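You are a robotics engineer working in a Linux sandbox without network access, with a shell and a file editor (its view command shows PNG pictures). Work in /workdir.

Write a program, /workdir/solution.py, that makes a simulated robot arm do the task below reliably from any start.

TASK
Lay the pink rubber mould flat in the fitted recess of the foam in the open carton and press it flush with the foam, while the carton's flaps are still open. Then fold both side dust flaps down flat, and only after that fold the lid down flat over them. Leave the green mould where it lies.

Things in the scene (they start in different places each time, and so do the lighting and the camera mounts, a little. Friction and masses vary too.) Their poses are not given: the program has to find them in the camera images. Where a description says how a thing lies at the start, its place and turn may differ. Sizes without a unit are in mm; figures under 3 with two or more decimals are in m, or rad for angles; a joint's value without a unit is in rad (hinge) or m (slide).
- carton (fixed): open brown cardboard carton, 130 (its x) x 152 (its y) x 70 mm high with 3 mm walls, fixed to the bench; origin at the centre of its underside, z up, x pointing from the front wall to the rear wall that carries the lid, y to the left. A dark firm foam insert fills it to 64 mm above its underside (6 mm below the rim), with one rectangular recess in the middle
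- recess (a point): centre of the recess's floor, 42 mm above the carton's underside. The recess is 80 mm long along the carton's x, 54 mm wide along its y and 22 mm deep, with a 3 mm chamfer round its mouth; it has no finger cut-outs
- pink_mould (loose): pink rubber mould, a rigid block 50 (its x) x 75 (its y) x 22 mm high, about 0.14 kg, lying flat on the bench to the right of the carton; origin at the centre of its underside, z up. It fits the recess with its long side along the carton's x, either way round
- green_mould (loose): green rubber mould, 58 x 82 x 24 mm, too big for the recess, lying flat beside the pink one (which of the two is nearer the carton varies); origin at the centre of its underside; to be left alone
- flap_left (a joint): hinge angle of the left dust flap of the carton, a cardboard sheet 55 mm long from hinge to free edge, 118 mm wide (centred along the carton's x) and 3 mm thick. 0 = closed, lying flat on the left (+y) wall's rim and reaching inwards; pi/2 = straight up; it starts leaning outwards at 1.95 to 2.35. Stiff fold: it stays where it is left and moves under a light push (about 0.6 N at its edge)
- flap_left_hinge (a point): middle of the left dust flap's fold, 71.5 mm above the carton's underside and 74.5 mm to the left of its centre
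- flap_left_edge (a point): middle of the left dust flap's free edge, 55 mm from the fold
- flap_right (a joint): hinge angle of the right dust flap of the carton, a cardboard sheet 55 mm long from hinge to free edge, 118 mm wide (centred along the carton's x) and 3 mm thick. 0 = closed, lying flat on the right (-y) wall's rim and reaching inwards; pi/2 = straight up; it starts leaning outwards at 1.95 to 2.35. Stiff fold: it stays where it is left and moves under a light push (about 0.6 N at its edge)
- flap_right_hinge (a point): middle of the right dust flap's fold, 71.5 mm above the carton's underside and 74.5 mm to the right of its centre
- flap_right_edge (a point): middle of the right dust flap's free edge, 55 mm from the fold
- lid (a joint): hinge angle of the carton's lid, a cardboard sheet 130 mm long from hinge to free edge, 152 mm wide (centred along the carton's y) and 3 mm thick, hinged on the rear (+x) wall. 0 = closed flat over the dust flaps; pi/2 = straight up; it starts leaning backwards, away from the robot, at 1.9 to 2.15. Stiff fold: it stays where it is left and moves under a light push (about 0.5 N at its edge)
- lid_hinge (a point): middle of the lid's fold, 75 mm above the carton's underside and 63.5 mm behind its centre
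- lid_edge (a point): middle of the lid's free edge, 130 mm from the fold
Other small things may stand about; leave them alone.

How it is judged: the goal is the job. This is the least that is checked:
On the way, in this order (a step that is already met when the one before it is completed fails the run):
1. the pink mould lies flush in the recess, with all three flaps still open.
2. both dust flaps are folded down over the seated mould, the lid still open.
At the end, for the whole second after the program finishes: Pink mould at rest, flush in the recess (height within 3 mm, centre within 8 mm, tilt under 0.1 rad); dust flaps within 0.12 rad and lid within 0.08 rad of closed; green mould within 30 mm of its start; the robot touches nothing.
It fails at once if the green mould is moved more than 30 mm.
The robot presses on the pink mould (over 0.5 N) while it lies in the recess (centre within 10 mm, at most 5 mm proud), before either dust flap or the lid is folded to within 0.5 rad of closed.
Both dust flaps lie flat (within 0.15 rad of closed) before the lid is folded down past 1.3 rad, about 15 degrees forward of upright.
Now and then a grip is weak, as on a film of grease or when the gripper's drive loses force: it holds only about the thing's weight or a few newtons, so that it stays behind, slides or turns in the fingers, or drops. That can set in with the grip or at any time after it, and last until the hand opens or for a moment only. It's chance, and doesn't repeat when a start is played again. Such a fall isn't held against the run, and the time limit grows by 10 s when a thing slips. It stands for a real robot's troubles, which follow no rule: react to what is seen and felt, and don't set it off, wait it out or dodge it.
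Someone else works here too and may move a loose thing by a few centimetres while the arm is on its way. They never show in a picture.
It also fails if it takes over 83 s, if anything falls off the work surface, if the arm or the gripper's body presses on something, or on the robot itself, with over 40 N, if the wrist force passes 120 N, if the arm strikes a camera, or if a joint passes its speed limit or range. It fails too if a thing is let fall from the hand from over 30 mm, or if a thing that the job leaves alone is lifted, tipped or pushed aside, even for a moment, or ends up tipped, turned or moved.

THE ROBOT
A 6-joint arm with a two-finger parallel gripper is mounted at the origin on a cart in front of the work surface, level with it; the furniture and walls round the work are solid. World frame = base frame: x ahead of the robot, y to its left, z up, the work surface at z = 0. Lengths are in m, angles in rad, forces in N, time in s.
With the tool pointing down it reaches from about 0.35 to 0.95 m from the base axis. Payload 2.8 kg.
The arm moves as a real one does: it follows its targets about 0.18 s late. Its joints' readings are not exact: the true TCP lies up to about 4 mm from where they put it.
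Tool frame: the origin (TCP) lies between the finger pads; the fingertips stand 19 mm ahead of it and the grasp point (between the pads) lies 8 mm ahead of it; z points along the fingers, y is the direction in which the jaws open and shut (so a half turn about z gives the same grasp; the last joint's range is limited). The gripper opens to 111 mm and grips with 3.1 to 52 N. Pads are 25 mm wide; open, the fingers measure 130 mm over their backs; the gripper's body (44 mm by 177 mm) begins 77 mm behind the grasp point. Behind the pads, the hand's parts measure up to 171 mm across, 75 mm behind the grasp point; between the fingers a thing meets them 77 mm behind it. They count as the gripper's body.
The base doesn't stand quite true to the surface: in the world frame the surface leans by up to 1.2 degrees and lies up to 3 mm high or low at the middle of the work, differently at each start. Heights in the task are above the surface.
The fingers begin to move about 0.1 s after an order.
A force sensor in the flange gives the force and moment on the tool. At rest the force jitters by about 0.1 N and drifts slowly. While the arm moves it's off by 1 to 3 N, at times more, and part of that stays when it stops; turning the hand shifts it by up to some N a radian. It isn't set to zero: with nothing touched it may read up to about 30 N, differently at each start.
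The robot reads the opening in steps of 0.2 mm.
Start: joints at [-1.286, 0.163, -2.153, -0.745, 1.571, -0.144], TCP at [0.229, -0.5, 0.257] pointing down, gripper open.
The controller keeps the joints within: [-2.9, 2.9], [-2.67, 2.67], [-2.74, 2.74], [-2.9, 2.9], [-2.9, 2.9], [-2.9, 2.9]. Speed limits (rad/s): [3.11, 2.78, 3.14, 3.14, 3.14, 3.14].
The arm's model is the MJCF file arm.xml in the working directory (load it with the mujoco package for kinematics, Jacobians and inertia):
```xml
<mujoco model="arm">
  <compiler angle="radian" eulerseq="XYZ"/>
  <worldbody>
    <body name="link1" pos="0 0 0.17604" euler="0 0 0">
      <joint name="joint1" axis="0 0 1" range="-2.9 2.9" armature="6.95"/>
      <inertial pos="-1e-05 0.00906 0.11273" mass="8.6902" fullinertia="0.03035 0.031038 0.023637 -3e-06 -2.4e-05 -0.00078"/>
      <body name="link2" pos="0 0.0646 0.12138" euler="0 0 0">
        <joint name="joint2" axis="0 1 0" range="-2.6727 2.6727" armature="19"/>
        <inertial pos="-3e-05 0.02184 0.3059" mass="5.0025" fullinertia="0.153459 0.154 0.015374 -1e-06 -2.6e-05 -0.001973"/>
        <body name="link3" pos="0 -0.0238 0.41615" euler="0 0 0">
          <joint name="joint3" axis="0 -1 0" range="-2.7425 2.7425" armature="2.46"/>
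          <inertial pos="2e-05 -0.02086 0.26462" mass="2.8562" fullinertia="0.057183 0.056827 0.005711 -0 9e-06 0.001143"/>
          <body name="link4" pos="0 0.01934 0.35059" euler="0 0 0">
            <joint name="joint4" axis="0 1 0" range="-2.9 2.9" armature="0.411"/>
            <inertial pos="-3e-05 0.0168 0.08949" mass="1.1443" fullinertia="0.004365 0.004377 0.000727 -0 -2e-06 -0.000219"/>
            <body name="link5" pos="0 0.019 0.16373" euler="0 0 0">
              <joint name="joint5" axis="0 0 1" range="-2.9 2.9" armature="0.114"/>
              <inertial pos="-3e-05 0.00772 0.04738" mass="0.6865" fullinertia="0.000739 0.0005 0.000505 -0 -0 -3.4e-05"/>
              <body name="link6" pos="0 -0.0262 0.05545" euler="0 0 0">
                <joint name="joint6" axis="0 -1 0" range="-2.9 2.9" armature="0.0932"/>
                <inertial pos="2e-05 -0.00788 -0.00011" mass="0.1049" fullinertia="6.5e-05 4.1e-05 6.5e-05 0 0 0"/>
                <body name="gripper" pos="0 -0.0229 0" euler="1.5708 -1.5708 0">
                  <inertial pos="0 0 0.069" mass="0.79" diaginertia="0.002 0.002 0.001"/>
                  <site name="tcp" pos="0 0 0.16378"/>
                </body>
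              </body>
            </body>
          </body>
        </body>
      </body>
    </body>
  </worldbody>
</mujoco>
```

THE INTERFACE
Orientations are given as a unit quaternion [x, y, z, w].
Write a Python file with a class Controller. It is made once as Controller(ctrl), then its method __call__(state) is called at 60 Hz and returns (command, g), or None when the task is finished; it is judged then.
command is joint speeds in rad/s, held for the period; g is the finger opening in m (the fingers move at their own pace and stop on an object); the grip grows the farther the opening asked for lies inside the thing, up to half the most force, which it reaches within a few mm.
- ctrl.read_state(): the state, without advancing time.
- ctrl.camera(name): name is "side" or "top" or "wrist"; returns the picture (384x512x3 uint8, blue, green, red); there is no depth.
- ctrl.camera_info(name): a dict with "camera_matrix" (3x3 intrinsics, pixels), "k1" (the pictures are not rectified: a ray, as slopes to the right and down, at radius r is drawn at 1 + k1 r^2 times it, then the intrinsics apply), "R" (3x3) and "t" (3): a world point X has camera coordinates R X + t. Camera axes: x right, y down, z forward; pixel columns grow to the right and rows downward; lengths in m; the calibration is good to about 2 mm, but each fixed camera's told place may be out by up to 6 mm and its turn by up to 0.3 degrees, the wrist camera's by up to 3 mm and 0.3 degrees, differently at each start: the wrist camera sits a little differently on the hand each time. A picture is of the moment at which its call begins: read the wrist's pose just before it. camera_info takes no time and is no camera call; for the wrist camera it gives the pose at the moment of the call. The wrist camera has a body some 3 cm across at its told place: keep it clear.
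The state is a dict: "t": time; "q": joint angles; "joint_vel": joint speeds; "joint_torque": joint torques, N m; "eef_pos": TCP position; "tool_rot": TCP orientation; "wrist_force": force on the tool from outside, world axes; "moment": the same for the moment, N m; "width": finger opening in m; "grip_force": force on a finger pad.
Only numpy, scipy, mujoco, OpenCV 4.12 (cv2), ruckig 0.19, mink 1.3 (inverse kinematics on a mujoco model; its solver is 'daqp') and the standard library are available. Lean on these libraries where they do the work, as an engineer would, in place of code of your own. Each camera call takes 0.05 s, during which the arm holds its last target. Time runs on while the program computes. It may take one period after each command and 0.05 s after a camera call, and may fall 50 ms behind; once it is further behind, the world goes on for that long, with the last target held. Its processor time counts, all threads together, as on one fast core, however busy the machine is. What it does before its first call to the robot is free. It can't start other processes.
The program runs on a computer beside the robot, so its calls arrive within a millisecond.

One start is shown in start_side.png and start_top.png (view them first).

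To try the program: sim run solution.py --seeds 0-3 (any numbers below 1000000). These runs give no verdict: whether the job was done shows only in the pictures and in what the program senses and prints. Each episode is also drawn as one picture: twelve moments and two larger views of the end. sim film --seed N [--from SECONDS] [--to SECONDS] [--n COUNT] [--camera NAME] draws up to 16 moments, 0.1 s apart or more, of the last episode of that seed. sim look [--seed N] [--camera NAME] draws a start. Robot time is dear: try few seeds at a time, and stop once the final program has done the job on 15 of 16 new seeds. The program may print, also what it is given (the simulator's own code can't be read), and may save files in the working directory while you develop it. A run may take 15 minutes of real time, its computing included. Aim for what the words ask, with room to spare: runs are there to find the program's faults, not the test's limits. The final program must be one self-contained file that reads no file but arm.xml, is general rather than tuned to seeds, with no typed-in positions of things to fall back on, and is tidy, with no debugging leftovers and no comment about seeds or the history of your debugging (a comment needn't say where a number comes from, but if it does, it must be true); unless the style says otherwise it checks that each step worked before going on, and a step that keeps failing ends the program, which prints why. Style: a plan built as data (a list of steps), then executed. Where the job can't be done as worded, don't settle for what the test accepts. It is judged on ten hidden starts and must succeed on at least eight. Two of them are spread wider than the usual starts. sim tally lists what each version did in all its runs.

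View /workdir/start_side.png

View /workdir/start_top.png

```bash
cd /workdir; ls -la; cat arm.xml; sim --help; nproc; python -V
```

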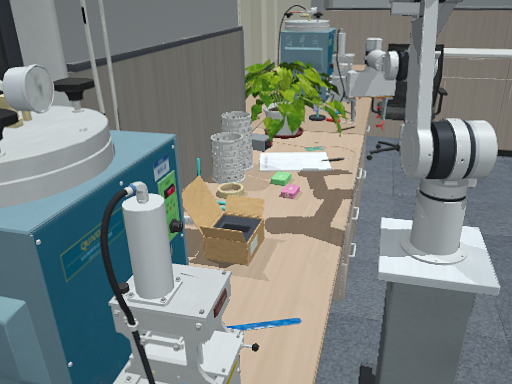

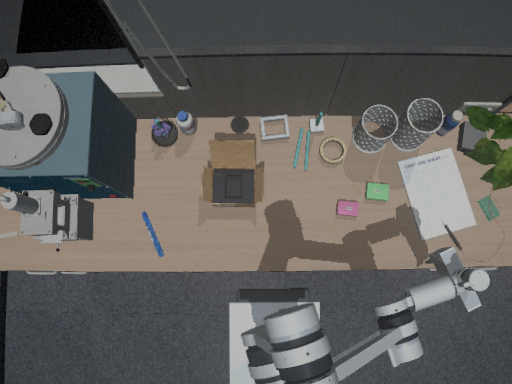

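```text
total 596
drwxr-xr-x  3 agent agent   4096 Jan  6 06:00 .
drwxr-xr-x 23 root  root    4096 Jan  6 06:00 ..
-rw-r--r--  1 agent agent   2086 Jan  1  1970 arm.xml
drwxr-xr-x  2 agent agent   4096 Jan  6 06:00 pics
-rw-r--r--  1 agent agent 279527 Jan  1  1970 start_side.png
-rw-r--r--  1 agent agent 310077 Jan  1  1970 start_top.png
<mujoco model="arm">
  <compiler angle="radian" eulerseq="XYZ"/>
  <worldbody>
    <body name="link1" pos="0 0 0.17604" euler="0 0 0">
      <joint name="joint1" axis="0 0 1" range="-2.9 2.9" armature="6.95"/>
      <inertial pos="-1e-05 0.00906 0.11273" mass="8.6902" fullinertia="0.03035 0.031038 0.023637 -3e-06 -2.4e-05 -0.00078"/>
      <body name="link2" pos="0 0.0646 0.12138" euler="0 0 0">
        <joint name="joint2" axis="0 1 0" range="-2.6727 2.6727" armature="19"/>
        <inertial pos="-3e-05 0.02184 0.3059" mass="5.0025" fullinertia="0.153459 0.154 0.015374 -1e-06 -2.6e-05 -0.001973"/>
        <body name="link3" pos="0 -0.0238 0.41615" euler="0 0 0">
          <joint name="joint3" axis="0 -1 0" range="-2.7425 2.7425" armature="2.46"/>
          <inertial pos="2e-05 -0.02086 0.26462" mass="2.8562" fullinertia="0.057183 0.056827 0.005711 -0 9e-06 0.001143"/>
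          <body name="link4" pos="0 0.01934 0.35059" euler="0 0 0">
            <joint name="joint4" axis="0 1 0" range="-2.9 2.9" armature="0.411"/>
            <inertial pos="-3e-05 0.0168 0.08949" mass="1.1443" fullinertia="0.004365 0.004377 0.000727 -0 -2e-06 -0.000219"/>
            <body name="link5" pos="0 0.019 0.16373" euler="0 0 0">
              <joint name="joint5" axis="0 0 1" range="-2.9 2.9" armature="0.114"/>
              <inertial pos="-3e-05 0.00772 0.04738" mass="0.6865" fullinertia="0.000739 0.0005 0.000505 -0 -0 -3.4e-05"/>
              <body name="link6" pos="0 -0.0262 0.05545" euler="0 0 0">
                <joint name="joint6" axis="0 -1 0" range="-2.9 2.9" armature="0.0932"/>
                <inertial pos="2e-05 -0.00788 -0.00011" mass="0.1049" fullinertia="6.5e-05 4.1e-05 6.5e-05 0 0 0"/>
                <body name="gripper" pos="0 -0.0229 0" euler="1.5708 -1.5708 0">
                  <inertial pos="0 0 0.069" mass="0.79" diaginertia="0.002 0.002 0.001"/>
                  <site name="tcp" pos="0 0 0.16378"/>
                </body>
              </body>
            </body>
          </body>
        </body>
      </body>
    </body>
  </worldbody>
</mujoco>usage: sim [-h] {run,look,film,tally} ...

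positional arguments:
  {run,look,film,tally}

options:
  -h, --help            show this help message and exit
4
Python 3.13.15
```

```bash
cd /workdir; sim run --help; sim look --help; sim film --help; sim tally; ls pics; for s in 0 1 2 3; do sim look --seed $s --camera top; done
```

```text
usage: sim run [-h] [--seeds SEEDS] [--film] program

positional arguments:
  program

options:
  -h, --help     show this help message and exit
  --seeds SEEDS
  --film
usage: sim look [-h] [--seed SEED] [--camera CAMERA]

options:
  -h, --help       show this help message and exit
  --seed SEED
  --camera CAMERA
usage: sim film [-h] [--seed SEED] [--from START] [--to STOP] [--n N]
                [--camera CAMERA]

options:
  -h, --help       show this help message and exit
  --seed SEED
  --from START
  --to STOP
  --n N
  --camera CAMERA
no runs yet
picture: /workdir/pics/look_1.png
picture: /workdir/pics/look_2.png
picture: /workdir/pics/look_3.png
picture: /workdir/pics/look_4.png
```

View /workdir/pics/look_1.png

```bash
cd /workdir; for s in 4 5 6 7 8 9 10 11; do sim look --seed $s --camera top; done; sim look --seed 0 --camera wrist; python -c "
import cv2
print(cv2.imread('pics/look_1.png').shape)"
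```

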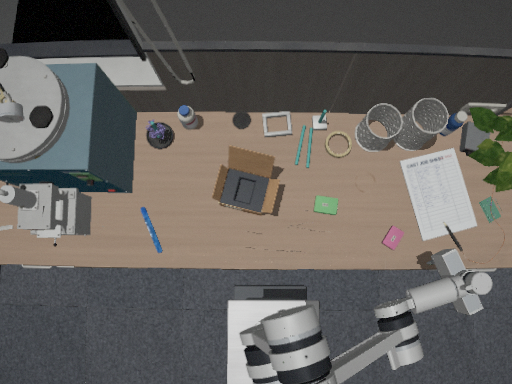

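```text
picture: /workdir/pics/look_5.png
picture: /workdir/pics/look_6.png
picture: /workdir/pics/look_7.png
picture: /workdir/pics/look_8.png
picture: /workdir/pics/look_9.png
picture: /workdir/pics/look_10.png
picture: /workdir/pics/look_11.png
picture: /workdir/pics/look_12.png
picture: /workdir/pics/look_13.png
(384, 512, 3)
```

```bash
cd /workdir; python -c "
import cv2,numpy as np
ims=[cv2.resize(cv2.imread(f'pics/look_{i}.png')[90:290,130:460],None,fx=1.6,fy=1.6,interpolation=cv2.INTER_CUBIC) for i in range(1,13)]
cv2.imwrite('pics/m.png',np.vstack([np.hstack(ims[i:i+3]) for i in range(0,12,3)]))"
```

View /workdir/pics/m.png

View /workdir/pics/look_13.png

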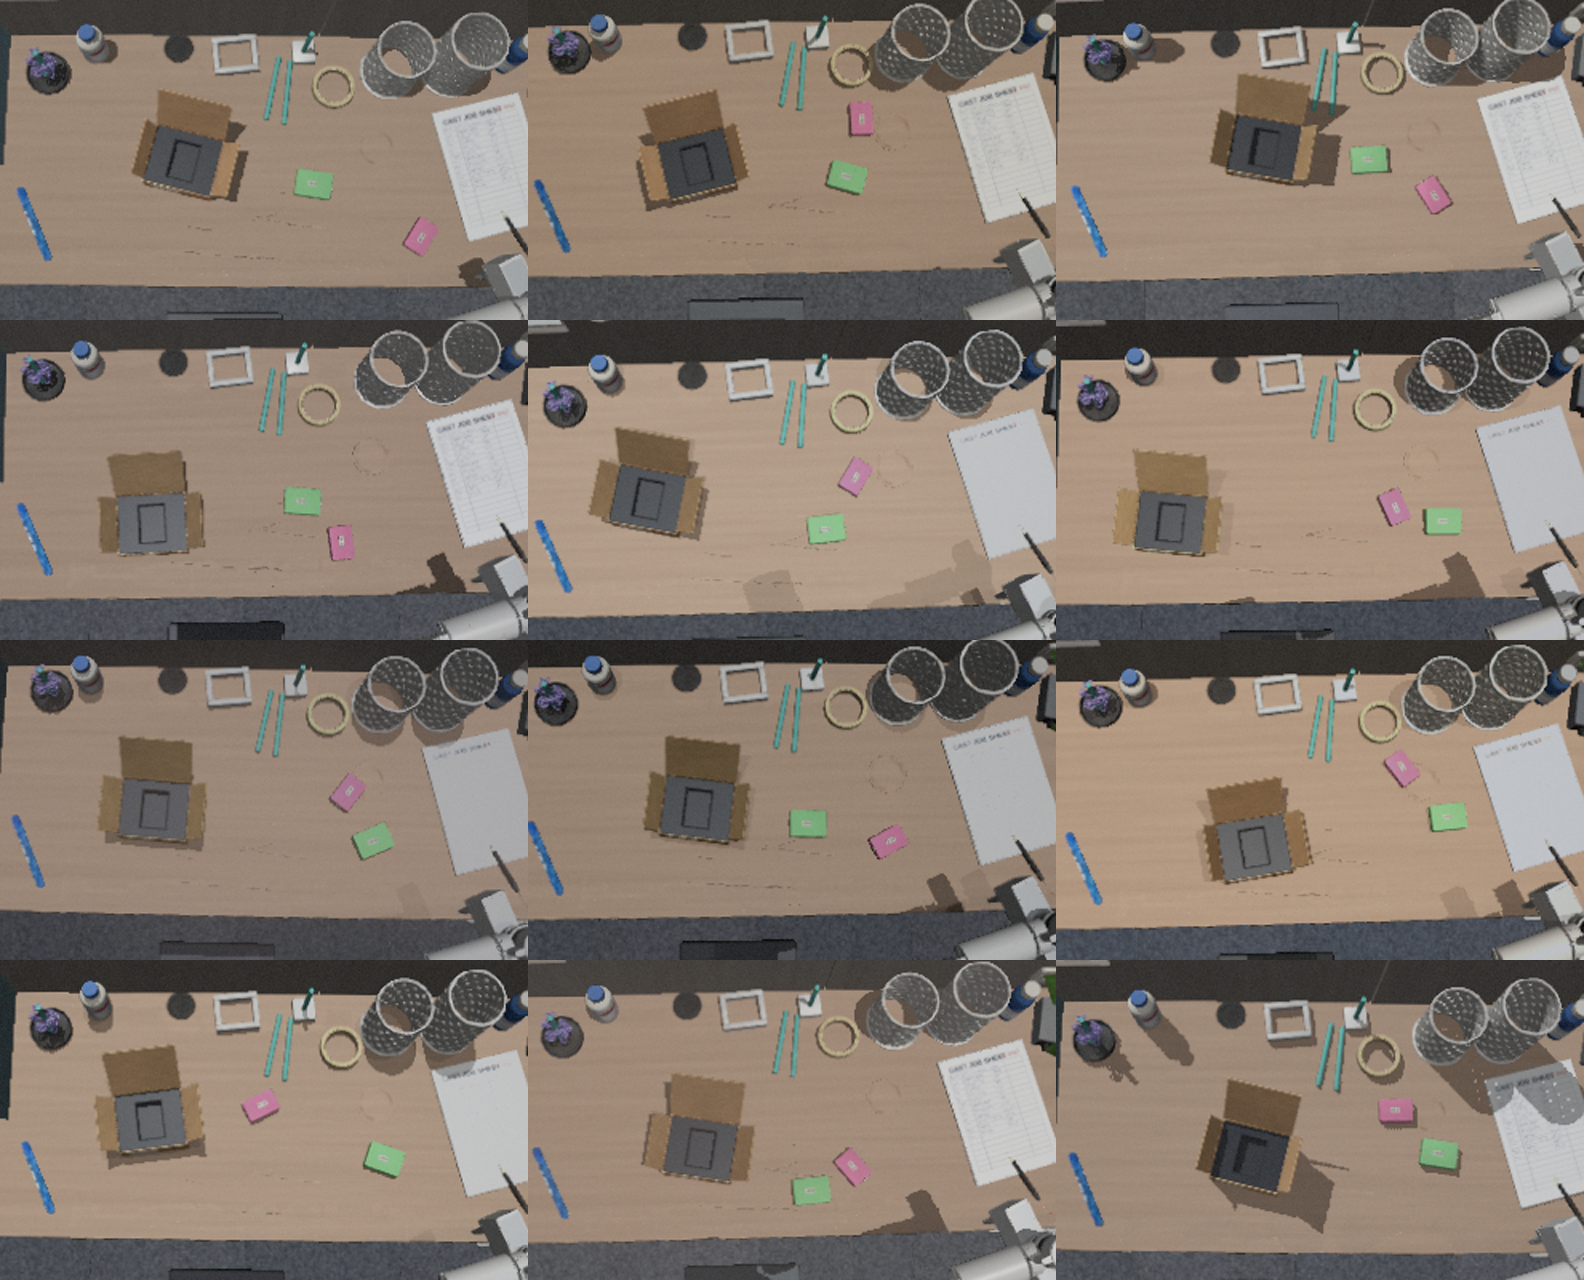

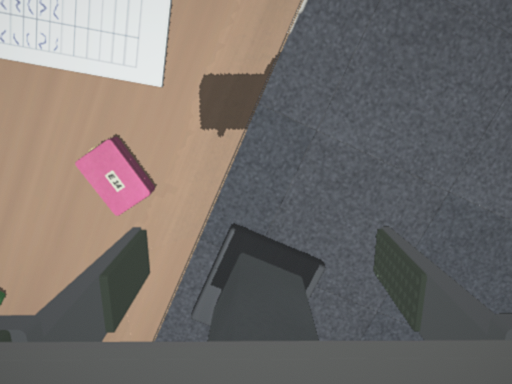

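```bash
cd /workdir; mkdir -p dev; cat > dev/p0.py <<'E'
import numpy as np
from scipy.spatial.transform import Rotation as Ro
np.set_printoptions(precision=4,suppress=True)
class Controller:
    def __init__(s,c):
        st=c.read_state(); print(st)
        R=Ro.from_quat(st['tool_rot']).as_matrix(); print(R)
        for n in ['top','side','wrist']:
            i=c.camera_info(n); print(n,i); C=-np.array(i['R']).T@i['t']; print('C',C)
        print('in tool',R.T@(C-st['eef_pos']),R.T@np.array(i['R']).T)
    def __call__(s,st): return None
E
sim run dev/p0.py --seeds 0
```

```text
seed 0: ran (1.3 s)
  peaks (forces smoothed over 0.04 s; joint_speed as a share of its limit): {'wrist_N': 0.02, 'joint_speed': 0.0}
  printed:
    {'t': 0.0, 'q': array([-1.2864,  0.1631, -2.1538, -0.7445,  1.5708, -0.1444]), 'joint_vel': array([ 0.0005, -0.0002, -0.0006,  0.0006, -0.0004,  0.0004]), 'joint_torque': array([ -0.1288, -29.942 ,  22.4043,  -4.3856,  -0.0054,   0.0056]), 'eef_pos': array([ 0.2286, -0.4998,  0.2568]), 'tool_rot': array([ 0.8414, -0.5405, -0.0006, -0.0005]), 'wrist_force': array([  4.1013,   7.3316, -12.2452]), 'moment': array([ 0.2324, -0.0243,  0.0639]), 'grip_force': 0.0, 'width': 0.111033}
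    [[ 0.4158 -0.9095 -0.0004]
     [-0.9095 -0.4158  0.0015]
     [-0.0016 -0.0002 -1.    ]]
    top {'camera_matrix': array([[466.1825,   0.    , 261.8634],
           [  0.    , 466.1825, 191.7718],
           [  0.    ,   0.    ,   1.    ]]), 'k1': -0.12266115366498638, 'R': array([[ 0.0026, -1.    , -0.0092],
           [-0.9892, -0.0012, -0.1468],
           [ 0.1467,  0.0095, -0.9891]]), 't': array([0.0407, 0.5294, 1.595 ])}
    C [0.2895 0.0262 1.6557]
    side {'camera_matrix': array([[442.295 ,   0.    , 265.321 ],
           [  0.    , 442.295 , 188.7641],
           [  0.    ,   0.    ,   1.    ]]), 'k1': -0.020437180296293184, 'R': array([[-0.9637, -0.2665, -0.0156],
           [-0.091 ,  0.3829, -0.9193],
           [ 0.251 , -0.8845, -0.3933]]), 't': array([0.4833, 0.1657, 1.2745])}
    C [0.161  1.1927 0.6611]
    wrist {'camera_matrix': array([[353.7991,   0.    , 256.6561],
           [  0.    , 353.7991, 190.2918],
           [  0.    ,   0.    ,   1.    ]]), 'k1': 8.885315361250974e-06, 'R': array([[-0.9095, -0.4158, -0.001 ],
           [-0.4023,  0.8793,  0.2551],
           [-0.1052,  0.2324, -0.9669]]), 't': array([0.0006, 0.4984, 0.5453])}
    C [ 0.2583 -0.5647  0.4001]
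    in tool [ 0.0712 -0.0001 -0.1434] [[-0.     -0.9673 -0.2536]
     [ 1.      0.0002 -0.0008]
     [ 0.0008 -0.2536  0.9673]]
1 run
```

```bash
cd /workdir; cat > dev/g.py <<'E'
import numpy as np,cv2
top=dict(K=np.array([[466.18,0,261.86],[0,466.18,191.77],[0,0,1]]),k=-.1227,R=np.array([[ 0.0026, -1.    , -0.0092],[-0.9892, -0.0012, -0.1468],[ 0.1467,  0.0095, -0.9891]]),t=np.array([0.0407, 0.5294, 1.595 ]))
def bp(c,u,z):
    n=cv2.undistortPoints(np.array([[u]],float),c['K'],np.array([c['k'],0,0,0]))[0,0]
    d=c['R'].T@np.r_[n,1];C=-c['R'].T@c['t'];return (C+d*(z-C[2])/d[2]).round(3)
for n,u,z in [('far',(260,113),0),('near',(260,267),0),('carton',(244,190),.064),('pink',(393,238),.022),('cupbase',(372,133),0),('cuptop.10',(384,122),.10),('cuptop.15',(384,122),.15),('cuptop.2',(384,122),.2),('rod',(187,80),0),('machine',(133,150),0),('wall',(260,50),.5)]: print(n,bp(top,u,z))
E
python dev/g.py; sim look --seed 1 --camera side; python -c "
import cv2
a=cv2.imread('pics/look_14.png')[60:300,120:400];cv2.imwrite('pics/m.png',cv2.resize(a,None,fx=4,fy=4,interpolation=cv2.INTER_CUBIC))"
```

View /workdir/pics/m.png

```text
far [0.83 0.05 0.  ]
near [0.268 0.048 0.   ]
carton [0.532 0.103 0.064]
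pink [ 0.368 -0.42   0.022]
cupbase [ 0.755 -0.363  0.   ]
cuptop.10 [ 0.766 -0.384  0.1  ]
cuptop.15 [ 0.751 -0.37   0.15 ]
cuptop.2 [ 0.736 -0.357  0.2  ]
rod [0.961 0.325 0.   ]
machine [0.69  0.518 0.   ]
wall [0.842 0.043 0.5  ]
picture: /workdir/pics/look_14.png
```

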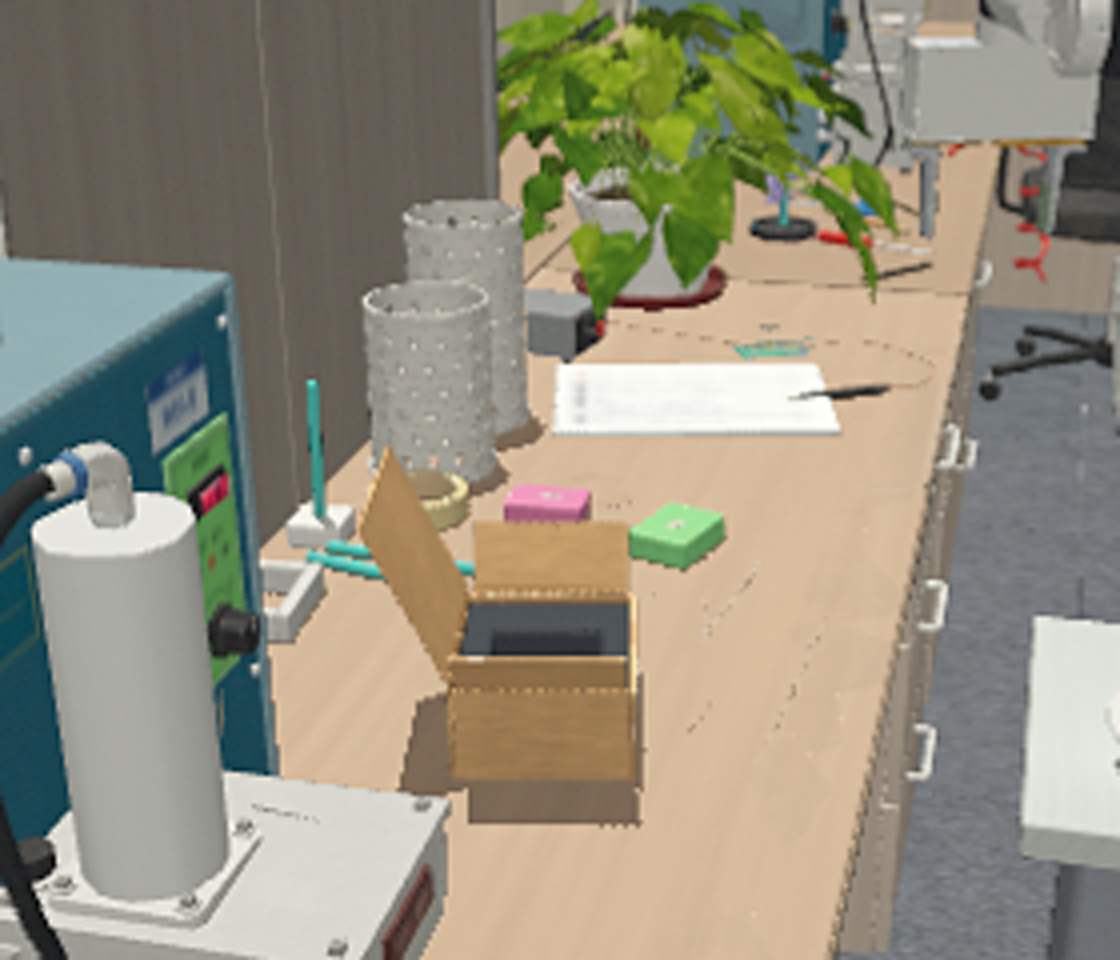

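```bash
cd /workdir; mkdir -p dev/tops; time (for s in $(seq 0 47); do p=$(sim look --seed $s --camera top | awk '{print $2}'); mv $p dev/tops/$s.png; done); python -c "
import cv2,numpy as np
ims=[cv2.imread(f'dev/tops/{i}.png')[95:275,170:440] for i in range(12,48)]
cv2.imwrite('pics/m.png',np.vstack([np.hstack(ims[i:i+6]) for i in range(0,36,6)]))"
```

View /workdir/pics/m.png

```text

real	2m34.406s
user	0m2.048s
sys	0m0.784s
```

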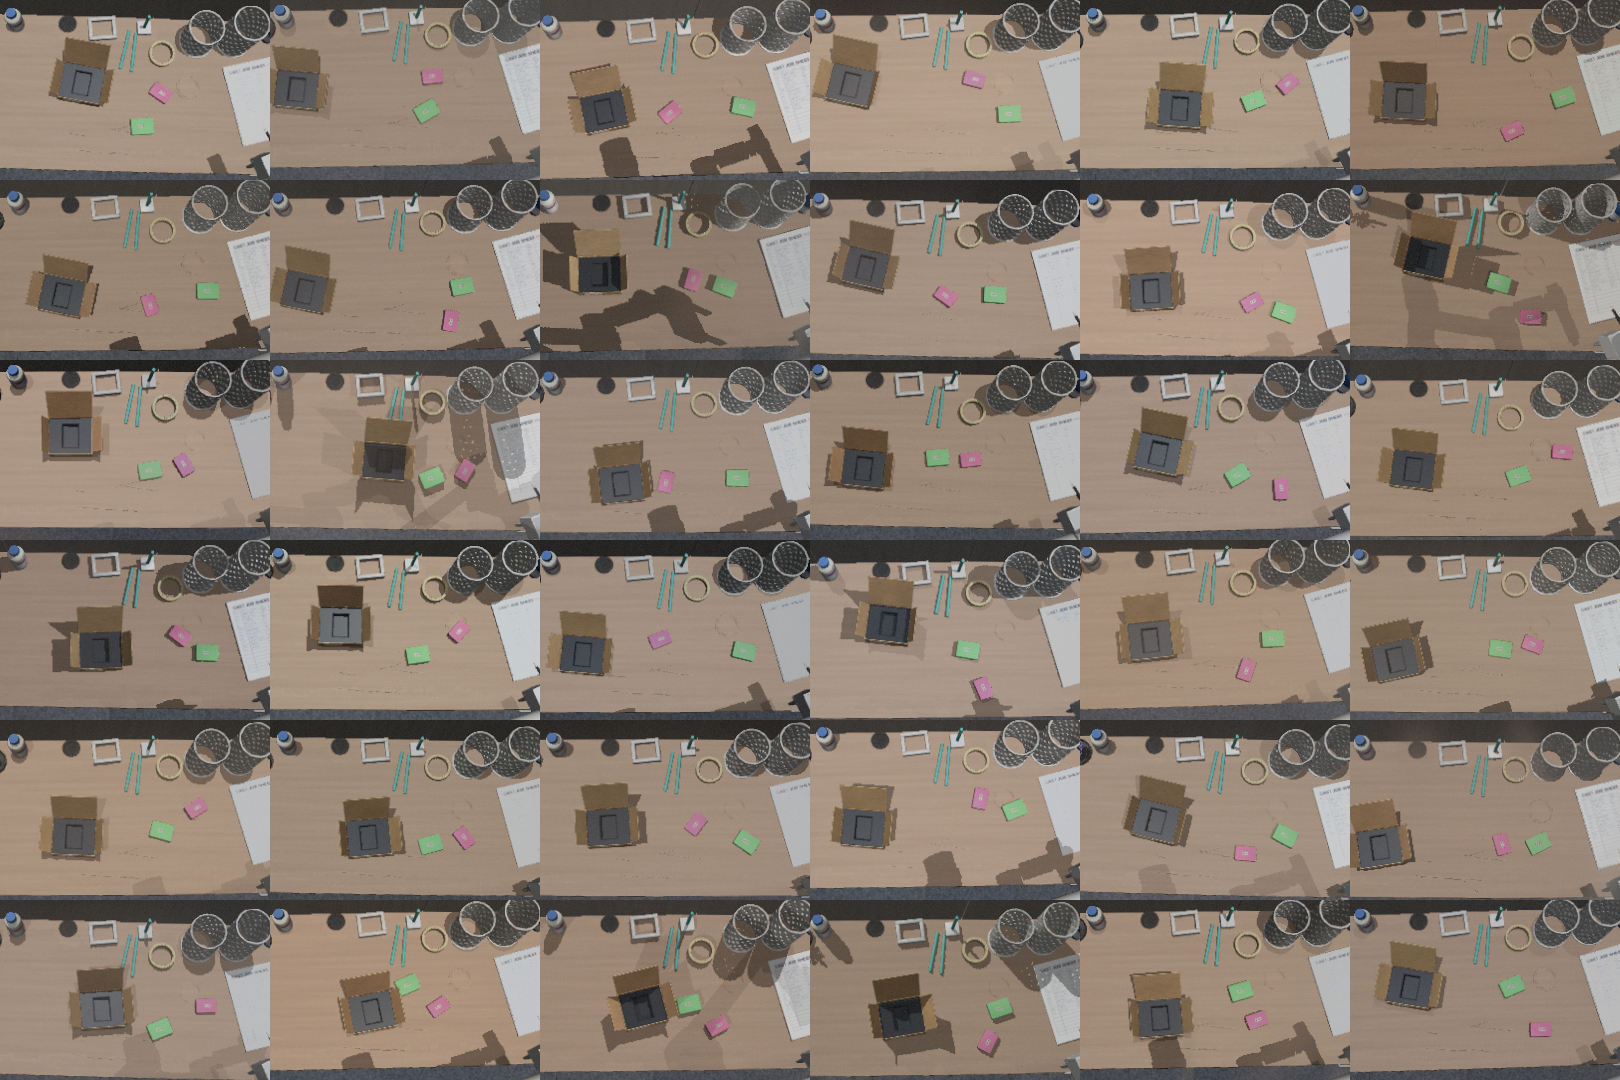

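```bash
cd /workdir; sim look --seed 0 --camera side; cat >> dev/g.py <<'E'
side=dict(K=np.array([[442.3,0,265.3],[0,442.3,188.76],[0,0,1]]),k=-.02,R=np.array([[-0.9637, -0.2665, -0.0156],[-0.091 ,  0.3829, -0.9193],[ 0.251 , -0.8845, -0.3933]]),t=np.array([0.4833, 0.1657, 1.2745]))
for z in (.3,.4,.5,.55,.6): print(z,bp(top,(300,50),z),bp(side,(150,62),z),bp(side,(240,40),z))
E
python dev/g.py | tail -5;  python -c "
import cv2,glob,os,numpy as np
a=cv2.imread(max(glob.glob('pics/look*'),key=os.path.getmtime));b=cv2.imread('dev/tops/0.png');b=(255*(b/255)**.6).astype('uint8');cv2.imwrite('pics/m.png',cv2.resize(np.hstack([a,b]),None,fx=2,fy=2,interpolation=cv2.INTER_CUBIC))"
```

View /workdir/pics/m.png

```text
picture: /workdir/pics/look_63.png
0.3 [ 0.938 -0.079  0.3  ] [ 1.69 -1.48  0.3 ] [ 1.636 -3.178  0.3  ]
0.4 [ 0.89  -0.071  0.4  ] [ 1.267 -0.74   0.4  ] [ 1.228 -1.968  0.4  ]
0.5 [ 0.842 -0.063  0.5  ] [0.843 0.    0.5  ] [ 0.819 -0.757  0.5  ]
0.55 [ 0.818 -0.059  0.55 ] [0.632 0.37  0.55 ] [ 0.615 -0.152  0.55 ]
0.6 [ 0.794 -0.055  0.6  ] [0.42 0.74 0.6 ] [0.411 0.453 0.6  ]
```

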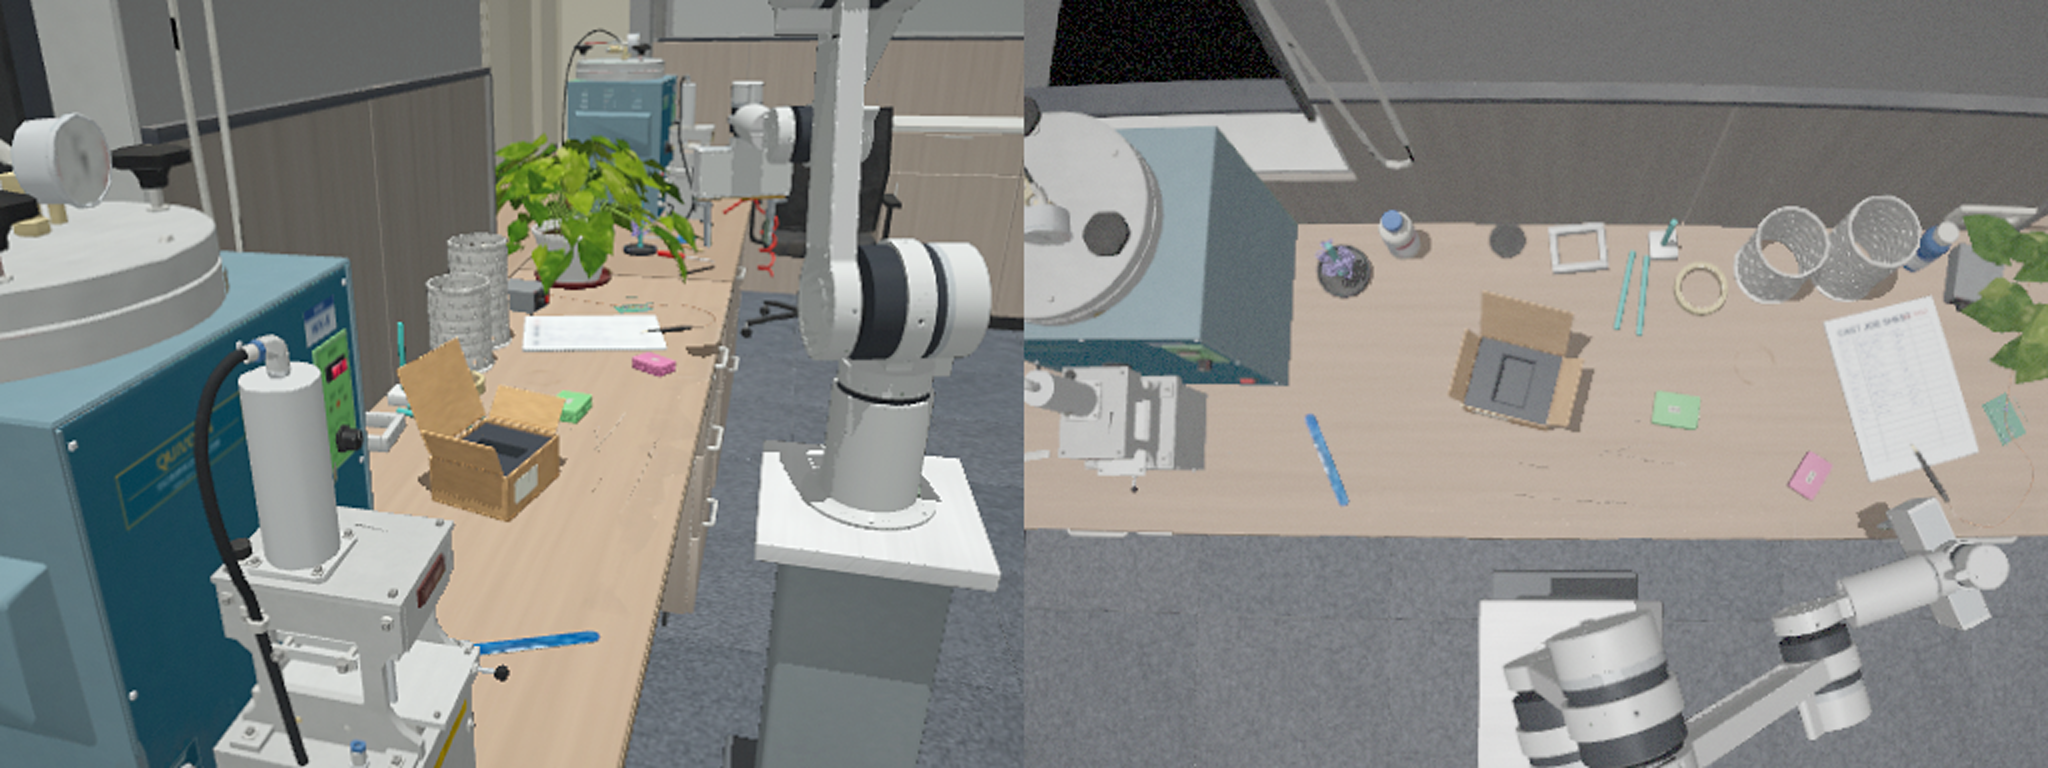

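```bash
cd /workdir; cat > dev/base.py <<'E'
import cv2
import mink
import mujoco
import numpy as np
from ruckig import InputParameter, Ruckig, Trajectory
from scipy.optimize import least_squares
from scipy.spatial.transform import Rotation
cv2.setNumThreads(1)
DT = 1 / 60
TIP = 0.019
FOAM_Z=.064
def rot_z(a):
    return Rotation.from_euler("z", a).as_matrix()
def tool_rotation(yaw, lean):
    return Rotation.from_euler("ZYX", [yaw, -lean, np.pi]).as_matrix()
class View:
    def __init__(self, ctrl, name):
        info = ctrl.camera_info(name)
        self.K, self.R, self.t = (np.array(info[k], float) for k in ("camera_matrix", "R", "t"))
        self.k1 = info["k1"]
        self.eye = -self.R.T @ self.t
        self.image = ctrl.camera(name)
        self.b, self.g, self.r = cv2.split(cv2.GaussianBlur(self.image.astype(np.float32), (0, 0), 0.7))
        self.total = self.b + self.g + self.r + 10
    def project(self, points):
        c = points @ self.R.T + self.t
        s = c[..., :2] / c[..., 2:]
        s = s * (1 + self.k1 * (s * s).sum(-1, keepdims=True))
        return s * self.K.diagonal()[:2] + self.K[:2, 2]
    def on_plane(self, pixels, z):
        s = cv2.undistortPoints(np.reshape(pixels, (-1, 1, 2)).astype(float), self.K, np.array([self.k1, 0, 0, 0]))[:, 0]
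        rays = np.c_[s, np.ones(len(s))] @ self.R
        return self.eye + rays * (z - self.eye[2]) / rays[:, 2:]
    def sample(self, plane, points):
        uv = self.project(points).astype(np.float32)
        return cv2.remap(plane, uv, None, cv2.INTER_LINEAR, borderMode=cv2.BORDER_REPLICATE)
    def warmth(self): return (self.r - self.b) / self.total
    def pinkness(self): return np.minimum(self.r - self.g, 3*(self.b - self.g)) / self.total
CELL=.004
GRID=np.stack(np.meshgrid(np.arange(.2,.9,CELL),np.arange(-.7,.6,CELL),indexing='ij'),-1)
def at(z): return np.dstack([GRID,np.full(GRID.shape[:2],z)])
def find_carton(v):
    w=v.sample(v.warmth(),at(FOAM_Z)); ref=np.median(w[w>.04])
    grey=np.clip(1.5-2*w/ref,0,1)
    k=np.stack(np.meshgrid(*[np.arange(-26,27)*CELL]*2,indexing='ij'),-1)
    best=(-1,)
    for yaw in np.arange(-.78,.79,.06):
        p=np.abs(k@rot_z(yaw)[:2,:2]); d=np.maximum(p[...,0]-.062,p[...,1]-.073)
        i,o=d<0,(d>0)&(d<.016)
        sc=cv2.filter2D(grey,-1,(i/i.sum()-o/o.sum()).astype(np.float32))
        j=np.unravel_index(sc.argmax(),sc.shape)
        if sc[j]>best[0]: best=(sc[j],GRID[j],yaw)
    return best
def find_pink(v):
    m=(v.sample(v.pinkness(),at(.018))>.04).astype(np.uint8)
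    cs=cv2.findContours(m,cv2.RETR_EXTERNAL,cv2.CHAIN_APPROX_NONE)[0]
    c=max(cs,key=cv2.contourArea); b=cv2.boxPoints(cv2.minAreaRect(c))[:,::-1]*CELL+GRID[0,0]
    e=max(b[1]-b[0],b[2]-b[1],key=np.linalg.norm)
    return b.mean(0),np.arctan(e[1]/(e[0]+1e-9)),sorted([cv2.contourArea(c) for c in cs])[-2:]
class Arm:
    def __init__(self,ctrl):
        self.ctrl=ctrl
        model=mujoco.MjModel.from_xml_path("arm.xml")
        self.config=mink.Configuration(model)
        self.task=mink.FrameTask("tcp","site",position_cost=1.0,orientation_cost=0.3)
        self.limits=[mink.ConfigurationLimit(model),mink.VelocityLimit(model,{f"joint{i}":2.3 for i in range(1,7)})]
        self.state=ctrl.read_state(); self.config.update(np.array(self.state['q']))
        R=Rotation.from_quat(self.state['tool_rot']).as_matrix()
        self.pose=np.r_[self.tip(),np.arctan2(R[1,0],R[0,0]),0]; self.g=.111
    def tip(self):
        return self.state['eef_pos']+Rotation.from_quat(self.state['tool_rot']).apply([0,0,TIP])
    def tick(self):
        R=tool_rotation(*self.pose[3:])
        self.task.set_target(mink.SE3.from_rotation_and_translation(mink.SO3.from_matrix(R),self.pose[:3]-TIP*R[:,2]))
        v=mink.solve_ik(self.config,[self.task],DT,"daqp",damping=1e-8,limits=self.limits)
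        self.config.integrate_inplace(v,DT)
        yield v,self.g
    def wait(self,T):
        for _ in range(round(T/DT)): yield from self.tick()
    def move(self,goal,v=.45):
        a=self.pose.copy(); goal=np.array(goal,float)
        L=max(np.linalg.norm(goal[:3]-a[:3]),.3*np.abs(goal[3:]-a[3:]).max(),1e-6)
        i=InputParameter(1); i.target_position=[L]; i.max_velocity=[v]; i.max_acceleration=[1.2]; i.max_jerk=[10]
        tr=Trajectory(1); Ruckig(1).calculate(i,tr)
        for t in np.arange(DT,tr.duration+DT,DT):
            self.pose=a+(goal-a)*tr.at_time(min(t,tr.duration))[0][0]/L
            yield from self.tick()
E
cat > dev/t1.py <<'E'
exec(open('dev/base.py').read())
import time
class C:
    def camera_info(s,n): return dict(camera_matrix=np.array([[466.18,0,261.86],[0,466.18,191.77],[0,0,1]]),k1=-.1227,R=np.array([[ 0.0026, -1.    , -0.0092],[-0.9892, -0.0012, -0.1468],[ 0.1467,  0.0095, -0.9891]]),t=np.array([0.0407, 0.5294, 1.595 ]))
    def camera(s,n): return cv2.imread(f'dev/tops/{s.i}.png')
np.set_printoptions(precision=3,suppress=True)
for i in range(48):
    c=C();c.i=i;v=View(c,'top');t=time.time();a=find_carton(v);b=find_pink(v);print(i,'%.2f'%a[0],a[1],'%.2f'%a[2],b[0],'%.2f'%b[1],b[2],'%.2f'%(time.time()-t))
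E
python dev/t1.py
cat dev/base.py > dev/p1.py; cat >> dev/p1.py <<'E'
import pickle,os
np.set_printoptions(precision=4,suppress=True,linewidth=200)
class Controller:
    def __init__(s,c):
        s.c=c; s.a=Arm(c); s.gen=s.run(); s.rec=[]; s.log=[]
    def snap(s,n,tag):
        st=s.c.read_state(); v=View(s.c,n); s.rec.append((tag,st,dict(camera_matrix=v.K,k1=v.k1,R=v.R,t=v.t),v.image)); print(tag,st['t'],s.a.tip()-s.a.pose[:3],st['q']-s.a.config.q); return v
    def run(s):
        a=s.a; v=s.snap('top','top'); _,cp,cy=find_carton(v); mp,my,_=find_pink(v)
        p=cp+rot_z(cy)[:2,:2]@[-.046,0]
        yield from a.move([*p,.24,cy,0]); yield from a.move([*p,.155,cy,0]); yield from a.wait(.5)
        s.snap('wrist','carton'); s.snap('top','top2')
        yield from a.move([*p,.19,cy,0]); yield from a.wait(.5); s.snap('wrist','carton2')
        a.g=0; yield from a.wait(1); s.snap('wrist','closed');s.snap('side','closedside')
        p=cp+rot_z(cy)[:2,:2]@[0,.05]
        p=cp+rot_z(cy)[:2,:2]@[0,0]
        yield from a.move([*p,.06,cy,0]); yield from a.wait(.4); f0=a.state['wrist_force'][2]
        while a.state['wrist_force'][2]-f0<3 and a.pose[2]>.025:
            a.pose[2]-=.012*DT; yield from a.tick()
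        for i in range(10): print(a.pose[2],a.tip()[2],a.state['wrist_force'][2]-f0); yield from a.wait(.05)
        yield from a.move([*p,.22,cy,0]); a.g=.08
        yield from a.move([*mp,.22,my,0]); yield from a.move([*mp,.12,my,0]); yield from a.wait(.5); s.snap('wrist','m1')
        yield from a.move([*mp,.045,my,0]); yield from a.wait(.5); s.snap('wrist','m2')
        pickle.dump((s.rec,s.log),open(f'dev/rec_{int(cp[0]*1000)}.pk','wb'))
    def __call__(s,st):
        s.a.state=st; s.log.append((st,s.a.pose.copy())); return next(s.gen,None)
E
sim run dev/p1.py --seeds 0; sim run dev/p1.py --seeds 20
```

```text
0 0.94 [0.532 0.104] -0.24 [ 0.371 -0.421] -0.59 [214.5] 0.42
1 0.94 [0.524 0.136] 0.24 [ 0.636 -0.232] 0.00 [205.0] 0.35
2 0.91 [0.56  0.048] -0.12 [ 0.462 -0.325] 0.54 [214.5] 0.39
3 0.95 [0.44  0.168] 0.06 [ 0.401 -0.243] 0.12 [0.0, 211.5] 0.41
4 0.96 [0.492 0.24 ] -0.18 [ 0.548 -0.217] -0.54 [209.5] 0.43
5 0.92 [0.44  0.252] -0.06 [ 0.48  -0.239] 0.42 [0.0, 197.0] 0.40
6 0.93 [0.512 0.164] -0.06 [ 0.558 -0.263] -0.67 [206.0] 0.36
7 0.97 [0.516 0.132] -0.12 [ 0.448 -0.287] -1.11 [2.5, 215.5] 0.39
8 0.93 [0.432 0.072] 0.18 [ 0.613 -0.259] 0.64 [0.0, 205.5] 0.36
9 0.93 [0.532 0.176] 0.12 [ 0.572 -0.068] -1.11 [0.0, 208.5] 0.32
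10 0.91 [0.472 0.124] -0.12 [ 0.435 -0.207] 0.69 [207.5] 0.35
11 0.93 [0.456 0.08 ] -0.24 [ 0.562 -0.244] 1.57 [0.0, 228.0] 0.33
12 0.93 [0.576 0.08 ] -0.18 [ 0.548 -0.202] 0.98 [0.0, 208.0] 0.33
13 0.94 [0.552 0.272] -0.12 [ 0.608 -0.209] -1.47 [211.5] 0.36
14 0.94 [0.476 0.14 ] 0.24 [ 0.479 -0.092] -0.88 [218.0] 0.41
15 0.92 [0.572 0.224] -0.24 [ 0.597 -0.215] 1.33 [209.5] 0.38
16 0.92 [0.488 0.016] -0.06 [ 0.582 -0.372] -0.79 [207.0] 0.43
17 0.91 [0.516 0.172] -0.06 [ 0.414 -0.205] -1.11 [1.5, 191.5] 0.44
18 0.91 [0.464 0.148] -0.18 [ 0.434 -0.161] 0.32 [0.0, 198.5] 0.43
19 0.91 [0.476 0.24 ] -0.24 [ 0.378 -0.268] -0.17 [0.0, 206.5] 0.40
20 0.92 [0.536 0.156] 0.06 [ 0.523 -0.173] -0.29 [201.5] 0.35
21 0.90 [0.56  0.168] -0.24 [ 0.466 -0.112] 0.95 [215.0] 0.39
22 0.93 [0.476 0.116] 0.06 [ 0.443 -0.24 ] -1.06 [0.0, 203.0] 0.37
23 0.90 [0.596 0.096] -0.24 [ 0.392 -0.268] 1.57 [0.0, 198.5] 0.35
24 0.94 [0.6  0.12] 0.00 [ 0.505 -0.282] 0.52 [0.5, 220.5] 0.39
25 0.66 [ 0.512 -0.036] -0.12 [ 0.485 -0.323] -0.54 [206.5] 0.40
26 0.93 [0.432 0.08 ] 0.12 [ 0.445 -0.077] -0.20 [2.0, 201.5] 0.41
27 0.92 [0.488 0.176] -0.12 [ 0.523 -0.202] -1.45 [0.0, 200.5] 0.54
28 0.94 [0.54  0.092] -0.24 [ 0.42  -0.342] 0.00 [5.0, 225.0] 0.43
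29 0.93 [0.484 0.144] -0.12 [ 0.55  -0.388] 1.57 [0.0, 210.0] 0.43
30 0.91 [0.48  0.012] 0.06 [ 0.538 -0.27 ] 0.90 [0.0, 224.0] 0.60
31 0.93 [0.568 0.116] 0.00 [ 0.555 -0.305] -0.79 [200.5] 0.45
32 0.94 [0.464 0.212] -0.06 [ 0.525 -0.057] -1.19 [1.0, 211.5] 0.46
33 0.92 [0.572 0.092] -0.12 [ 0.351 -0.243] 0.38 [2.0, 219.0] 0.45
34 0.90 [0.516 0.116] 0.12 [ 0.417 -0.219] -0.34 [194.0] 0.45
35 0.92 [0.448 0.204] 0.24 [ 0.507 -0.28 ] 1.25 [201.0] 0.45
36 0.90 [0.456 0.104] -0.06 [ 0.565 -0.33 ] -1.03 [199.5] 0.45
37 0.94 [0.456 0.02 ] 0.06 [ 0.458 -0.319] 0.64 [0.0, 214.0] 0.45
38 0.94 [0.492 0.124] 0.06 [ 0.508 -0.184] -0.66 [209.5] 0.45
39 0.93 [0.488 0.176] -0.06 [ 0.6   -0.237] -0.20 [1.5, 212.5] 0.44
40 0.94 [0.512 0.096] -0.24 [ 0.402 -0.216] 1.57 [207.0] 0.45
41 0.93 [0.42  0.256] 0.12 [ 0.437 -0.168] 0.24 [199.5] 0.45
42 0.94 [0.484 0.008] 0.06 [ 0.5   -0.364] 1.57 [201.0] 0.45
43 0.93 [0.476 0.008] 0.18 [ 0.499 -0.23 ] -0.98 [0.0, 197.5] 0.45
44 0.91 [0.492 0.004] 0.24 [ 0.43  -0.258] -1.06 [213.0] 0.45
45 0.91 [0.456 0.044] 0.12 [ 0.375 -0.26 ] -0.46 [210.0] 0.45
46 0.94 [0.452 0.084] 0.06 [ 0.452 -0.257] -1.25 [0.0, 206.0] 0.45
47 0.94 [0.56  0.152] -0.18 [ 0.418 -0.306] 1.57 [3.0, 235.0] 0.45
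seed 0: ran (15.12 s, 0.28 s of it while the program computed)
  peaks (forces smoothed over 0.04 s; joint_speed as a share of its limit): {'wrist_N': 78.03, 'joint_speed': 0.39}
  printed:
    top 0.0 [0. 0. 0.] [0. 0. 0. 0. 0. 0.]
    carton 3.475 [0.0015 0.0001 0.0025] [ 0.0001 -0.0035  0.0018 -0.0003  0.     -0.0001]
    top2 3.525 [0.0015 0.0001 0.0025] [ 0.0001 -0.0036  0.0015 -0.0004  0.     -0.0001]
    carton2 4.5583 [-0.0002  0.     -0.0012] [ 0.0001  0.0027 -0.0005 -0.0014  0.     -0.    ]
    closed 5.6083 [0.0004 0.0001 0.0005] [ 0.0001 -0.0002  0.0006 -0.0005  0.     -0.    ]
    closedside 5.6583 [0.0004 0.0001 0.0005] [ 0.0001 -0.0002  0.0006 -0.0005  0.     -0.    ]
    0.044200000000000066 0.046775660350203294 4.869250854274909
    0.044200000000000066 0.04656727943385653 32.00956142967354
    0.044200000000000066 0.04646093893769414 49.33154839766925
    0.044200000000000066 0.04641118112075897 54.632538781946266
    0.044200000000000066 0.04639582889392776 55.887497886411126
    0.044200000000000066 0.04639064751864047 56.015675751975834
    0.044200000000000066 0.046393141320537894 56.92755513139228
    0.044200000000000066 0.046383681429713164 57.38916498562401
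    0.044200000000000066 0.046384849995427885 57.701038850453955
    0.044200000000000066 0.046383465583929126 57.925157208722
    m1 12.575 [ 0.0006 -0.0011  0.0019] [-0.0002 -0.0026  0.0017  0.0006  0.     -0.0001]
    m2 13.775 [ 0.     -0.0003  0.0006] [-0.0002 -0.001  -0.0001 -0.0005  0.     -0.0001]
seed 0 drawn, picture: /workdir/pics/film_2_0.png
1 run
seed 20: ran (14.88 s, 0.17 s of it while the program computed)
  peaks (forces smoothed over 0.04 s; joint_speed as a share of its limit): {'wrist_N': 82.44, 'joint_speed': 0.41}; upsets: ['pink_mould was moved 26 mm at 1.4 s']
  printed:
    top 0.0 [0. 0. 0.] [0. 0. 0. 0. 0. 0.]
    carton 3.3667 [0.0015 0.0001 0.0024] [ 0.     -0.0034  0.0018 -0.0003  0.     -0.0001]
    top2 3.4167 [0.0015 0.0001 0.0024] [ 0.0001 -0.0034  0.0015 -0.0004  0.     -0.0001]
    carton2 4.45 [-0.0003  0.     -0.0012] [ 0.0001  0.0027 -0.0006 -0.0015  0.      0.0005]
    closed 5.5 [0.0005 0.0001 0.0006] [ 0.0001 -0.0004  0.0006 -0.0005 -0.      0.0005]
    closedside 5.55 [0.0005 0.0001 0.0006] [ 0.0001 -0.0004  0.0006 -0.0005 -0.      0.0005]
    0.04040000000000009 0.04303507624652686 9.72260922660877
    0.04040000000000009 0.04285148609802644 34.51689157498379
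    0.04040000000000009 0.0427436551256919 50.55476734816621
    0.04040000000000009 0.042690902997190666 57.0924944033456
    0.04040000000000009 0.04267523670231505 58.709066486096695
    0.04040000000000009 0.042668690106149945 58.98175168626816
    0.04040000000000009 0.04266686539890728 59.73685168242229
    0.04040000000000009 0.042662413748893874 60.16641970687272
    0.04040000000000009 0.04265673187121295 60.85434620374529
    0.04040000000000009 0.04266049765840977 60.61979735826101
    m1 12.3333 [ 0.001  -0.0007  0.0015] [-0.0002 -0.0019  0.0018  0.0006  0.      0.    ]
    m2 13.5333 [ 0.0004 -0.0003  0.001 ] [-0.0002 -0.0018 -0.0001 -0.0005  0.      0.    ]
seed 20 drawn, picture: /workdir/pics/film_3_20.png
1 run
```

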